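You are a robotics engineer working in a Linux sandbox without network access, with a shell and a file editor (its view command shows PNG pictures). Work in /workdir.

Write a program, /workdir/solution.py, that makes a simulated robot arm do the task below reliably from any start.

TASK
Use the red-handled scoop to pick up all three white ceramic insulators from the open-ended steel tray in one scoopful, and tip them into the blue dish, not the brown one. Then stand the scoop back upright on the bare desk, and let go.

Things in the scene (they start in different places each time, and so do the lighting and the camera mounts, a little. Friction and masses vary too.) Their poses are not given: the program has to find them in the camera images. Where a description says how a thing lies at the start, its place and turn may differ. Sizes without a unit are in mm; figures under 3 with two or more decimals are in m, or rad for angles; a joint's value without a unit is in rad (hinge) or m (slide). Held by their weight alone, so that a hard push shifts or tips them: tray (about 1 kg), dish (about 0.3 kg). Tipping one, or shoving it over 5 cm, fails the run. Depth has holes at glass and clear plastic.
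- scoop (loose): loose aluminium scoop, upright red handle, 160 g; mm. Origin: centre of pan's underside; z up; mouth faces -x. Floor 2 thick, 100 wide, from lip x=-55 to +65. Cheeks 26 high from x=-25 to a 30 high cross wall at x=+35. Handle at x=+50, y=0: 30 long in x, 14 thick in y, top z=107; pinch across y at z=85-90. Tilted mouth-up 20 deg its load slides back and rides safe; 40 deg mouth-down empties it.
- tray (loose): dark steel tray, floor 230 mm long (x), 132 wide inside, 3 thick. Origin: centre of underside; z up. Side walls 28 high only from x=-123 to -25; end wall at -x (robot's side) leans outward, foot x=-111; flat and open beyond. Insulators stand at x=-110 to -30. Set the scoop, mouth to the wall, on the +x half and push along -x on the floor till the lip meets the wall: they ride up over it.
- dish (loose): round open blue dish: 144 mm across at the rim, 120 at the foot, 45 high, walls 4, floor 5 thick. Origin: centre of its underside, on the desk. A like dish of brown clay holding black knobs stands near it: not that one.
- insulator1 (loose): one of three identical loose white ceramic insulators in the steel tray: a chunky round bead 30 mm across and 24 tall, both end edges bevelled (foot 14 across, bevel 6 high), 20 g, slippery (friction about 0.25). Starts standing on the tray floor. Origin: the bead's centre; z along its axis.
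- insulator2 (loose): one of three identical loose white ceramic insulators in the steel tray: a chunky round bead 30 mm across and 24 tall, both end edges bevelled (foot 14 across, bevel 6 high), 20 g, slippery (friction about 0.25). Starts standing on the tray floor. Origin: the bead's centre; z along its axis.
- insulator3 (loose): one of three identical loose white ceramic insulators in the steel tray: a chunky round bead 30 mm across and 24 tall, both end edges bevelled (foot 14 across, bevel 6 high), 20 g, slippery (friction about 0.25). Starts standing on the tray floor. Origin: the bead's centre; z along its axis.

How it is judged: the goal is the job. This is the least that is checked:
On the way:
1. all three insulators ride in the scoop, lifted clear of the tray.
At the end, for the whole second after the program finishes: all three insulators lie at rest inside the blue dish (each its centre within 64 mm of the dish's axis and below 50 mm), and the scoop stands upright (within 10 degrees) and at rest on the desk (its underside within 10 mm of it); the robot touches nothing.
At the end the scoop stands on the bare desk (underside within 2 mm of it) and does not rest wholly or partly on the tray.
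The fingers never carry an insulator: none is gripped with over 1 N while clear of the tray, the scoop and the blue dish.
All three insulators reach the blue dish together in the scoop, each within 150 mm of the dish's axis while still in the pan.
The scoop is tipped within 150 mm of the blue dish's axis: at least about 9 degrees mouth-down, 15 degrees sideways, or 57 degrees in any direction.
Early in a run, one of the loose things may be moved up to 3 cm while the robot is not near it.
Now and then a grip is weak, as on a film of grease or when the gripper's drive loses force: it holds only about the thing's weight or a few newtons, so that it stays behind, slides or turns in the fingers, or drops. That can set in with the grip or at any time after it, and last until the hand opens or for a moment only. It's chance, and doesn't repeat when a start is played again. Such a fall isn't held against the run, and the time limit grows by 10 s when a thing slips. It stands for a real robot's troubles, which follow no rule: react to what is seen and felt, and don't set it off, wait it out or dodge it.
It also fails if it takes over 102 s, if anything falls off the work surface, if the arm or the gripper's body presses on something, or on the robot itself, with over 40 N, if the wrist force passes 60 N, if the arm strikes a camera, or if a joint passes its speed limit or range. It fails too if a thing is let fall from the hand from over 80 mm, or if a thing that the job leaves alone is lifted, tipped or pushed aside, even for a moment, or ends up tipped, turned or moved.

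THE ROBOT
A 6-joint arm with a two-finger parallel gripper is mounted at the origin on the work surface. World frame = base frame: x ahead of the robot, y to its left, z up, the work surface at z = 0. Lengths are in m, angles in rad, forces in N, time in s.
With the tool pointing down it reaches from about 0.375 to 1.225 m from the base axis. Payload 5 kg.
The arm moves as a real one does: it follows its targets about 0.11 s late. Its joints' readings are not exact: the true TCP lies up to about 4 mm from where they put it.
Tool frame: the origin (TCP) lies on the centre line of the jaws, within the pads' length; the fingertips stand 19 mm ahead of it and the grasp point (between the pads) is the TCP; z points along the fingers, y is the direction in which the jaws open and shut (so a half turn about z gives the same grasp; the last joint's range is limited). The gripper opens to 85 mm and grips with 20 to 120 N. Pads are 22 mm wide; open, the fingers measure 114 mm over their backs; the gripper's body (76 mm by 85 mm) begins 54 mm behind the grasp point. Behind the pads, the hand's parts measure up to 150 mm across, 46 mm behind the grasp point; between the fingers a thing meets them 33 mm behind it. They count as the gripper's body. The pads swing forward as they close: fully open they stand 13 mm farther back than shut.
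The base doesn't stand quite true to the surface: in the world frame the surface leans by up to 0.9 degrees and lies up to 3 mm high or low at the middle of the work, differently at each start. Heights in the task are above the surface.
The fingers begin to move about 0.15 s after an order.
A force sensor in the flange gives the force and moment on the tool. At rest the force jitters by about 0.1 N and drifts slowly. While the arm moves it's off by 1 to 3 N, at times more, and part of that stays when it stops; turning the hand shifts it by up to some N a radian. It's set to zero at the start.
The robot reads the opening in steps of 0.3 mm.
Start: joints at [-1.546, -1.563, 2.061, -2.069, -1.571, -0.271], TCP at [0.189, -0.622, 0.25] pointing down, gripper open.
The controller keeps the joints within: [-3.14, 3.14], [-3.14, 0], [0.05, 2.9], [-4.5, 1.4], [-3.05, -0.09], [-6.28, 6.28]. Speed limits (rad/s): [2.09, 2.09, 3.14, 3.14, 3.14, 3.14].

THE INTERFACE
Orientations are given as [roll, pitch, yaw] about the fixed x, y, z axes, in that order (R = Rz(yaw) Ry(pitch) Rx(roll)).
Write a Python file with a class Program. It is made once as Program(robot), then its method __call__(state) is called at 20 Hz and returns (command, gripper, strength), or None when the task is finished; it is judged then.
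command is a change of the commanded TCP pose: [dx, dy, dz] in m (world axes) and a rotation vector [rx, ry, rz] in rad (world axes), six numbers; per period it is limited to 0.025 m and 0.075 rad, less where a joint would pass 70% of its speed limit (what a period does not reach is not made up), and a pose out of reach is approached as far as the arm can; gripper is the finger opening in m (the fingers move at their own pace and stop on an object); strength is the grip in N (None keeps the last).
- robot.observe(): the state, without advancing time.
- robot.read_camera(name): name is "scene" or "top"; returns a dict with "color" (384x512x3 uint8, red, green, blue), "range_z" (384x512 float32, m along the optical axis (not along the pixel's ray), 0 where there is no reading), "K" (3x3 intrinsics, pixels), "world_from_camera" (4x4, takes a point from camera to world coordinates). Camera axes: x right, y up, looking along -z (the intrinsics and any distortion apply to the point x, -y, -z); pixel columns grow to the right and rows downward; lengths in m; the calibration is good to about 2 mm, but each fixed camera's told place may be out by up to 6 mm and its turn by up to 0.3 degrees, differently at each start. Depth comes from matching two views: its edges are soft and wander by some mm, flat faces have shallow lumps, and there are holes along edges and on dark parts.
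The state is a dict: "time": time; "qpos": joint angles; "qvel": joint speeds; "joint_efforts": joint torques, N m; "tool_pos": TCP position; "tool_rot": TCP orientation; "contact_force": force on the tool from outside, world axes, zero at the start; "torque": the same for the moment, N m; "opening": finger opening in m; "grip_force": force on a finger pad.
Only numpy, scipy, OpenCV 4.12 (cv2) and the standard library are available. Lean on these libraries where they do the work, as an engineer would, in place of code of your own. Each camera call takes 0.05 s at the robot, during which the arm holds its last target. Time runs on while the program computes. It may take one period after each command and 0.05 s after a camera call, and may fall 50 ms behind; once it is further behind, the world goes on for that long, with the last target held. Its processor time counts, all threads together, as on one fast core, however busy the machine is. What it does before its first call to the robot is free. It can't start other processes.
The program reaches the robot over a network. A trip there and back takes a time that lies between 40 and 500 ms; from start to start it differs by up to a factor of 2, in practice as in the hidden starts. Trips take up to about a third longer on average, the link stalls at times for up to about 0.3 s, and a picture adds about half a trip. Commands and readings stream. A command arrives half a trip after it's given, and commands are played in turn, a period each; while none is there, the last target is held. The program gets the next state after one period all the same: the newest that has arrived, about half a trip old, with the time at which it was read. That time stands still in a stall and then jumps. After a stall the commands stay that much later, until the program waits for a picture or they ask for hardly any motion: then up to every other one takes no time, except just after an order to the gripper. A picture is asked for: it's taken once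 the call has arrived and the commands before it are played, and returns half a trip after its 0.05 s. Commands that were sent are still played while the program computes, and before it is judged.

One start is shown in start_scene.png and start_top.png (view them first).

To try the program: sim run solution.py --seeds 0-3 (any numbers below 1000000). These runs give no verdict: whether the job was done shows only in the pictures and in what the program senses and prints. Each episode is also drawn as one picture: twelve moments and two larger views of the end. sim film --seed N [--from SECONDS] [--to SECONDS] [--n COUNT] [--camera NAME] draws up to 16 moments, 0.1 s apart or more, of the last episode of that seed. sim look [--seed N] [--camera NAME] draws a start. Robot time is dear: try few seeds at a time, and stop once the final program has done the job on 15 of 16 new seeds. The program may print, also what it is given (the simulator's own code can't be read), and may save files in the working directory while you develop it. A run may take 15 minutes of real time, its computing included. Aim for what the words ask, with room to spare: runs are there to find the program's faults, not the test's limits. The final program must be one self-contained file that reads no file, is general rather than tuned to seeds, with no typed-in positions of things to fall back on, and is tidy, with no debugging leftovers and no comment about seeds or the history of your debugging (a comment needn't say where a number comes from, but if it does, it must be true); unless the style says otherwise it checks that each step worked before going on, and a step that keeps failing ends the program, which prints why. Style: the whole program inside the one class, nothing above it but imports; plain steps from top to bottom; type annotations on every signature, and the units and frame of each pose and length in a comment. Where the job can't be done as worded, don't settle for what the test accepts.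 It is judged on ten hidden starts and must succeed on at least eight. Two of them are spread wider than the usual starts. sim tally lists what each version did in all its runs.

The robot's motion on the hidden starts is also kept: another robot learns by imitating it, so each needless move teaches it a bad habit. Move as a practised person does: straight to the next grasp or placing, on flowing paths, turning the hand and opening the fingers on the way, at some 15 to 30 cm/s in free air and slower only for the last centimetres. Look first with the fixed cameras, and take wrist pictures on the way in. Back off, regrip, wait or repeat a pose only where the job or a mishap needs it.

View /workdir/start_scene.png

View /workdir/start_top.png

```bash
cd /workdir; ls -la; sim --help; sim run --help; sim film --help; sim look --help; nproc; python3 -V
```

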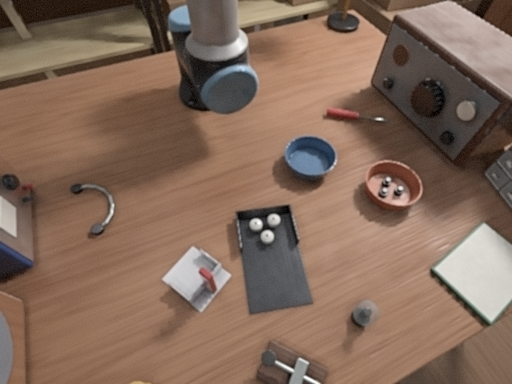

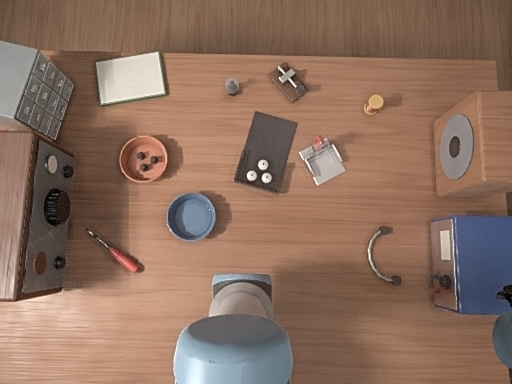

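```text
total 560
drwxr-xr-x  3 agent agent   4096 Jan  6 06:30 .
drwxr-xr-x 23 root  root    4096 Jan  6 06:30 ..
drwxr-xr-x  2 agent agent   4096 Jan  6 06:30 pics
-rw-r--r--  1 agent agent 275811 Jan  1  1970 start_scene.png
-rw-r--r--  1 agent agent 279535 Jan  1  1970 start_top.png
usage: sim [-h] {run,look,film,tally} ...

positional arguments:
  {run,look,film,tally}

options:
  -h, --help            show this help message and exit
usage: sim run [-h] [--seeds SEEDS] [--film] program

positional arguments:
  program

options:
  -h, --help     show this help message and exit
  --seeds SEEDS
  --film
usage: sim film [-h] [--seed SEED] [--from START] [--to STOP] [--n N]
                [--camera CAMERA]

options:
  -h, --help       show this help message and exit
  --seed SEED
  --from START
  --to STOP
  --n N
  --camera CAMERA
usage: sim look [-h] [--seed SEED] [--camera CAMERA]

options:
  -h, --help       show this help message and exit
  --seed SEED
  --camera CAMERA
4
Python 3.13.15
```

```bash
cd /workdir; mkdir -p data; cat > grab.py <<'E'
import numpy as np, os, pickle
class Program:
    def __init__(self, robot):
        self.r=robot
    def __call__(self, s):
        print(s)
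        d={'state':s}
        for n in ('top','scene'):
            d[n]=self.r.read_camera(n)
            print(n, self.r.observe()['time'])
        d['top2']=self.r.read_camera('top')
        i=len(os.listdir('data'))
        pickle.dump(d,open(f'data/g{i:02d}.pkl','wb'))
        print(i)
        return None
E
time sim run grab.py --seeds 0-0; ls data pics
```

```text
seed 0: ran (2.38 s)
  peaks (forces smoothed over 0.04 s; joint_speed as a share of its limit): {'wrist_N': 0.03, 'joint_speed': 0.0}
  printed:
    {'time': 0.0, 'qpos': array([-1.54600556, -1.56330287,  2.06121043, -2.06879801, -1.57080056,
           -0.27101434]), 'qvel': array([ 1.49444043e-04, -3.05001475e-04, -8.10633843e-04, -2.45246962e-04,
           -8.22345303e-04, -5.11514249e-05]), 'joint_efforts': array([-2.58589130e-01, -4.15465228e+01, -4.16389614e+01, -4.14986943e+00,
           -7.14911750e-03,  2.10145352e-03]), 'tool_pos': array([ 0.18947001, -0.62178474,  0.25034122]), 'tool_rot': array([ 3.14156337e+00, -8.95539711e-05, -1.27499122e+00]), 'contact_force': array([0., 0., 0.]), 'torque': array([-3.11766288e-05, -4.38665128e-04,  2.65353098e-04]), 'grip_force': 0.0, 'opening': 0.085408}
    top 0.2583
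    scene 0.625
    0
1 run
data:
g00.pkl

pics:

real	0m4.815s
user	0m0.034s
sys	0m0.013s
```

```bash
cd /workdir; sim run grab.py --seeds 1-15 | grep -E "seed|top|scene"; ls data pics; python3 -c "
import pickle,numpy as np
np.set_printoptions(precision=4,suppress=True)
for i in range(3):
  d=pickle.load(open(f'data/g{i:02d}.pkl','rb'))
  for n in ('top','scene'): print(n,d[n].keys(),d[n]['K'],d[n]['world_from_camera'])
"; python3 -c "import matplotlib; print('mpl')"
```

```text
seed 1: ran (2.25 s)
    top 0.2333
    scene 0.55
seed 2: ran (2.28 s)
    top 0.2333
    scene 0.5583
seed 3: ran (2.57 s)
    top 0.3
    scene 0.7167
seed 4: ran (2.29 s)
    top 0.2417
    scene 0.575
seed 5: ran (2.72 s)
    top 0.3333
    scene 0.8
seed 6: ran (2.44 s)
    top 0.275
    scene 0.6583
seed 7: ran (2.39 s)
    top 0.2667
    scene 0.6333
seed 8: ran (2.3 s)
    top 0.2417
    scene 0.575
seed 9: ran (2.23 s)
    top 0.225
    scene 0.5333
seed 10: ran (2.6 s)
    top 0.3083
    scene 0.7417
seed 11: ran (2.32 s)
    top 0.25
    scene 0.5917
seed 12: ran (2.39 s)
    top 0.2667
    scene 0.625
seed 13: ran (2.2 s)
    top 0.2167
    scene 0.5167
seed 14: ran (2.65 s)
    top 0.3167
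    scene 0.7667
seed 15: ran (2.29 s)
    top 0.2417
    scene 0.5667
data:
g00.pkl
g01.pkl
g02.pkl
g03.pkl
g04.pkl
g05.pkl
g06.pkl
g07.pkl
g08.pkl
g09.pkl
g10.pkl
g11.pkl
g12.pkl
g13.pkl
g14.pkl
g15.pkl

pics:
top dict_keys(['color', 'range_z', 'K', 'world_from_camera']) [[402.2604   0.     254.5141]
 [  0.     402.2604 192.5936]
 [  0.       0.       1.    ]] [[ 0.0109  0.9865 -0.1633  0.2953]
 [-0.9999  0.0095 -0.0095 -0.0378]
 [-0.0078  0.1634  0.9865  1.2073]
 [ 0.      0.      0.      1.    ]]
scene dict_keys(['color', 'range_z', 'K', 'world_from_camera']) [[306.6242   0.     261.0732]
 [  0.     306.6242 190.0977]
 [  0.       0.       1.    ]] [[ 0.4066 -0.7496  0.5223  0.8908]
 [ 0.9135  0.3256 -0.2437 -0.2229]
 [ 0.0126  0.5763  0.8172  0.6824]
 [ 0.      0.      0.      1.    ]]
top dict_keys(['color', 'range_z', 'K', 'world_from_camera']) [[402.2604   0.     254.5141]
 [  0.     402.2604 192.5936]
 [  0.       0.       1.    ]] [[ 0.0024  0.9862 -0.1655  0.289 ]
 [-0.9992 -0.0043 -0.0404 -0.0481]
 [-0.0405  0.1655  0.9854  1.1865]
 [ 0.      0.      0.      1.    ]]
scene dict_keys(['color', 'range_z', 'K', 'world_from_camera']) [[306.6242   0.     261.0732]
 [  0.     306.6242 190.0977]
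 [  0.       0.       1.    ]] [[ 0.421  -0.7593  0.4963  0.8614]
 [ 0.9068  0.3394 -0.25   -0.198 ]
 [ 0.0214  0.5553  0.8314  0.6746]
 [ 0.      0.      0.      1.    ]]
top dict_keys(['color', 'range_z', 'K', 'world_from_camera']) [[402.2604   0.     254.5141]
 [  0.     402.2604 192.5936]
 [  0.       0.       1.    ]] [[ 0.0149  0.9902 -0.1386  0.3029]
 [-0.9999  0.0136 -0.0102 -0.0445]
 [-0.0082  0.1387  0.9903  1.2156]
 [ 0.      0.      0.      1.    ]]
scene dict_keys(['color', 'range_z', 'K', 'world_from_camera']) [[306.6242   0.     261.0732]
 [  0.     306.6242 190.0977]
 [  0.       0.       1.    ]] [[ 0.3822 -0.774   0.5048  0.8701]
 [ 0.924   0.3161 -0.215  -0.1941]
 [ 0.0068  0.5486  0.8361  0.6794]
 [ 0.      0.      0.      1.    ]]
Traceback (most recent call last):
  File "<string>", line 1, in <module>
    import matplotlib; print('mpl')
    ^^^^^^^^^^^^^^^^^
ModuleNotFoundError: No module named 'matplotlib'
```

```bash
cd /workdir; cat > mont.py <<'E'
import pickle,numpy as np,cv2
for n in ('top','scene'):
  ims=[pickle.load(open(f'data/g{i:02d}.pkl','rb'))[n]['color'] for i in range(16)]
  m=np.vstack([np.hstack(ims[4*r:4*r+4]) for r in range(4)])
  cv2.imwrite(f'm_{n}.png',m[...,::-1])
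E
python3 mont.py
```

View /workdir/m_top.png

View /workdir/m_scene.png

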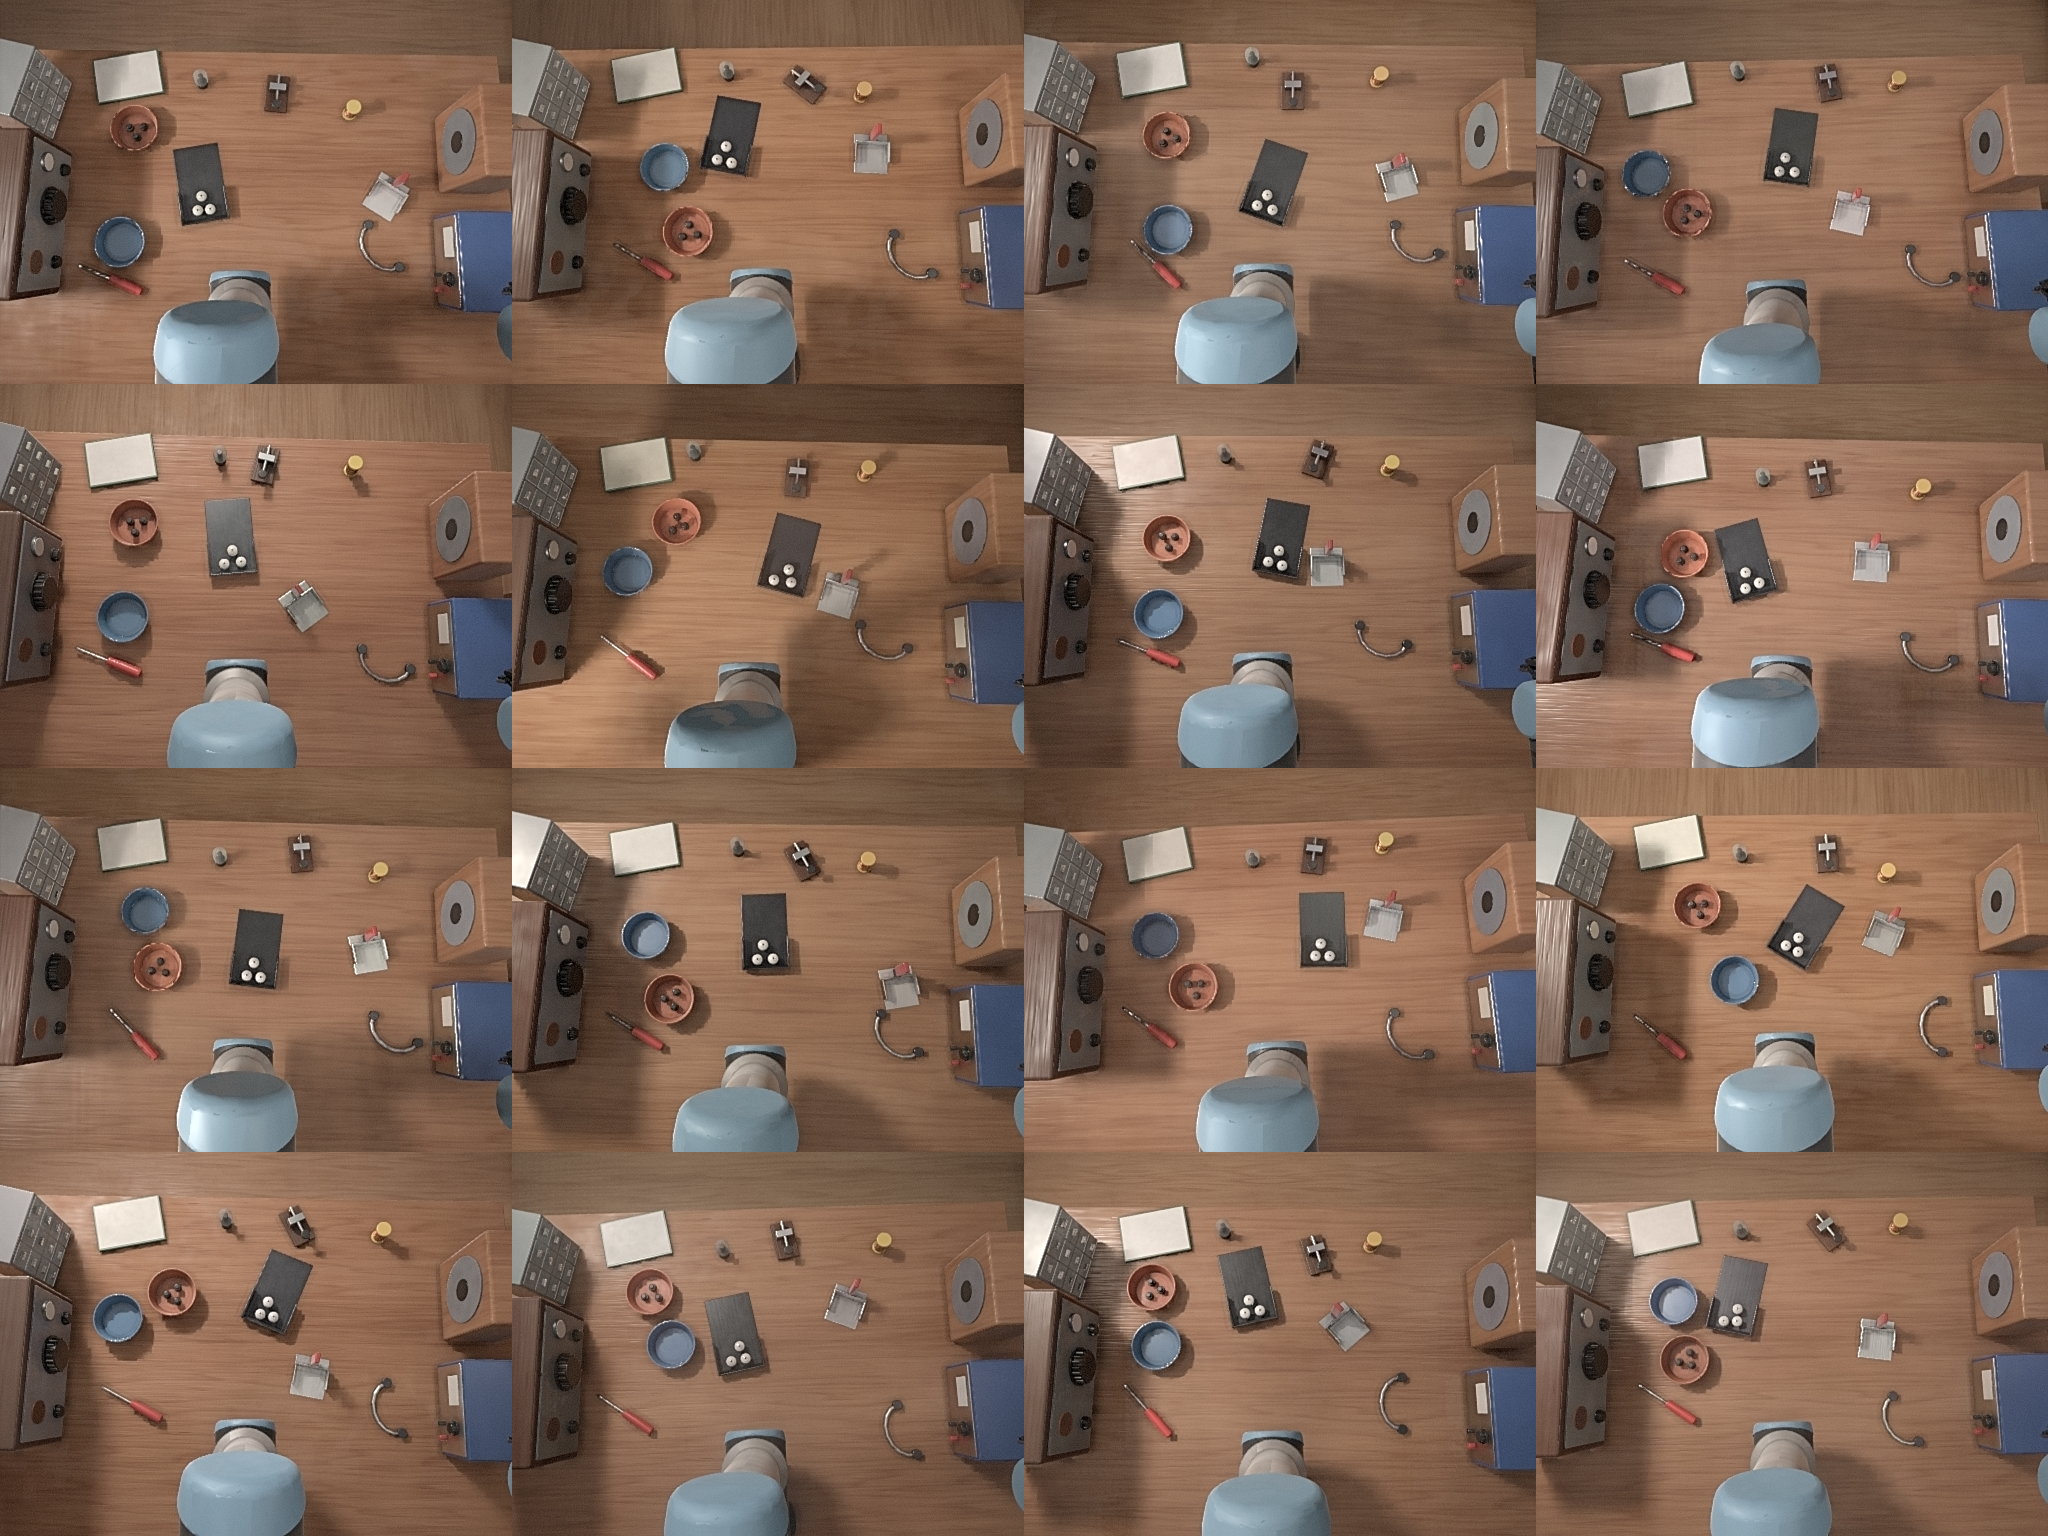

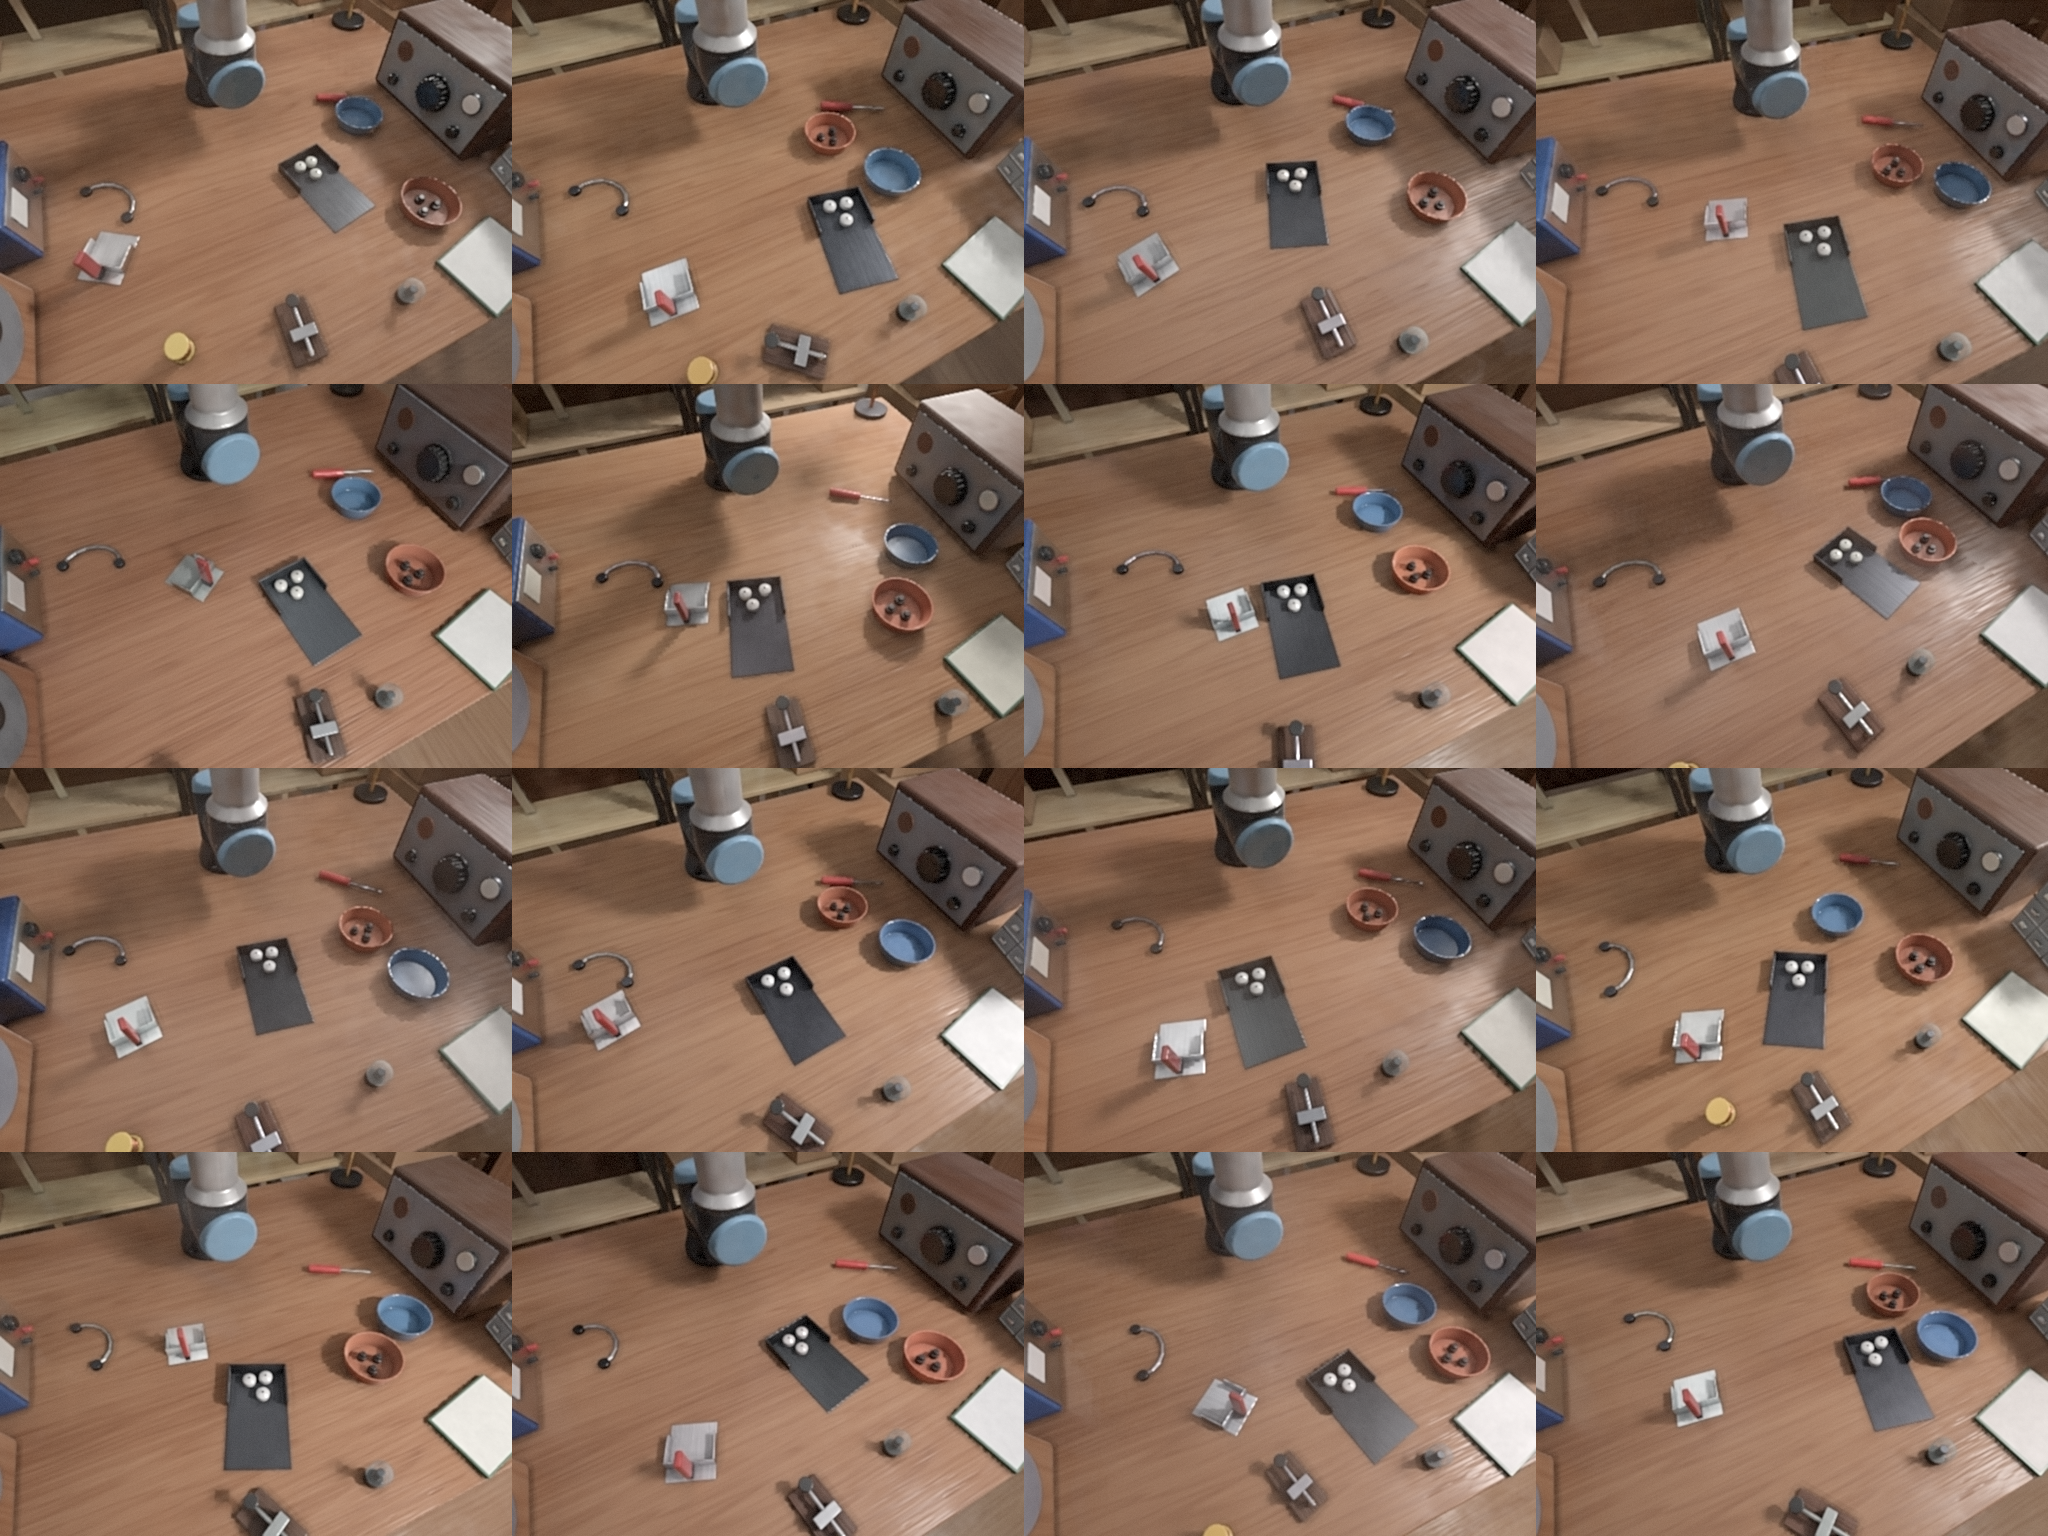

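```bash
cd /workdir; cat > util.py <<'E'
import pickle,numpy as np,cv2
np.set_printoptions(precision=4,suppress=True,linewidth=160)
def load(i): return pickle.load(open(f'data/g{i:02d}.pkl','rb'))
def cloud(c):
    K=c['K'];T=c['world_from_camera'];z=c['range_z'].astype(float)
    v,u=np.mgrid[:z.shape[0],:z.shape[1]]
    p=np.stack([(u-K[0,2])/K[0,0]*z,-(v-K[1,2])/K[1,1]*z,-z],-1)
    return p@T[:3,:3].T+T[:3,3], z>0
def plane(P,ok):
    m=ok&(abs(P[...,2])<0.025)&(P[...,0]>0.25)&(P[...,0]<0.8)&(abs(P[...,1])<0.5)
    Q=P[m];A=np.c_[Q[:,:2],np.ones(len(Q))];w=np.ones(len(Q),bool)
    for t in (0.01,0.005,0.003,0.003):
        c=np.linalg.lstsq(A[w],Q[w,2],rcond=None)[0];r=Q[:,2]-A@c;w=abs(r)<t
    return c,r[w].std()
E
cat > v.py <<'E'
from util import *
for i in range(16):
    d=load(i);s=''
    for n in ('top','scene'):
        P,ok=cloud(d[n]);c,sd=plane(P,ok);s+=f'{n} {c[:2]*1000} z@mid {1000*(c@[.55,0,1]):.1f} sd {sd*1000:.2f}  '
    print(i,s)
d=load(1);out=[]
for n in ('top','scene'):
    P,ok=cloud(d[n]);c,sd=plane(P,ok);h=P[...,2]-P[...,0]*c[0]-P[...,1]*c[1]-c[2]
    im=cv2.applyColorMap(np.clip((h+.01)/.06*255,0,255).astype(np.uint8),cv2.COLORMAP_TURBO);im[~ok]=0
    out.append(np.hstack([d[n]['color'][...,::-1],im]))
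cv2.imwrite('v.png',cv2.resize(np.vstack(out),None,fx=2,fy=2,interpolation=cv2.INTER_NEAREST))
E
python3 v.py
```

View /workdir/v.png

```text
0 top [-3.3334  8.7962] z@mid 5.8 sd 1.63  scene [-2.2894 12.4003] z@mid 8.3 sd 1.41  
1 top [ 2.6179 12.7689] z@mid -2.2 sd 1.63  scene [ 1.6748 14.1384] z@mid 2.4 sd 1.42  
2 top [12.2615  0.6545] z@mid 8.0 sd 1.63  scene [15.0819  2.5956] z@mid -5.2 sd 1.41  
3 top [-9.4278 -1.2096] z@mid -1.2 sd 1.63  scene [-12.7637  -2.9134] z@mid 4.2 sd 1.43  
4 top [-12.055   4.217] z@mid -5.6 sd 1.64  scene [-10.8092   1.2806] z@mid -4.9 sd 1.40  
5 top [-8.495   0.1096] z@mid 8.7 sd 1.62  scene [-9.2171  3.7546] z@mid 1.3 sd 1.43  
6 top [-1.564  13.6055] z@mid -2.9 sd 1.64  scene [-2.2338 10.2708] z@mid -0.5 sd 1.42  
7 top [10.0742 12.2053] z@mid 1.1 sd 1.63  scene [ 4.0706 13.5277] z@mid 1.4 sd 1.38  
8 top [-6.0616 -1.887 ] z@mid 6.7 sd 1.63  scene [-1.6365 -5.7116] z@mid -5.4 sd 1.42  
9 top [-10.3253  -6.1755] z@mid -4.5 sd 1.63  scene [-9.602  -1.4974] z@mid -2.1 sd 1.41  
10 top [-12.8069  10.4713] z@mid 2.2 sd 1.64  scene [-8.7179  8.2241] z@mid -2.2 sd 1.42  
11 top [ 3.3882 -5.0758] z@mid -1.4 sd 1.63  scene [ 2.6183 -6.2603] z@mid -1.1 sd 1.42  
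12 top [12.4644 -3.857 ] z@mid 3.7 sd 1.63  scene [13.1016 -8.9888] z@mid -2.8 sd 1.41  
13 top [ 1.1016 13.8741] z@mid 4.0 sd 1.63  scene [ 2.7092 15.7481] z@mid -7.6 sd 1.41  
14 top [ 8.8446 -5.0408] z@mid -1.4 sd 1.64  scene [8.9297 0.8633] z@mid 3.2 sd 1.42  
15 top [-4.0847  7.1457] z@mid 3.5 sd 1.64  scene [-7.6941  2.0895] z@mid -3.8 sd 1.40
```

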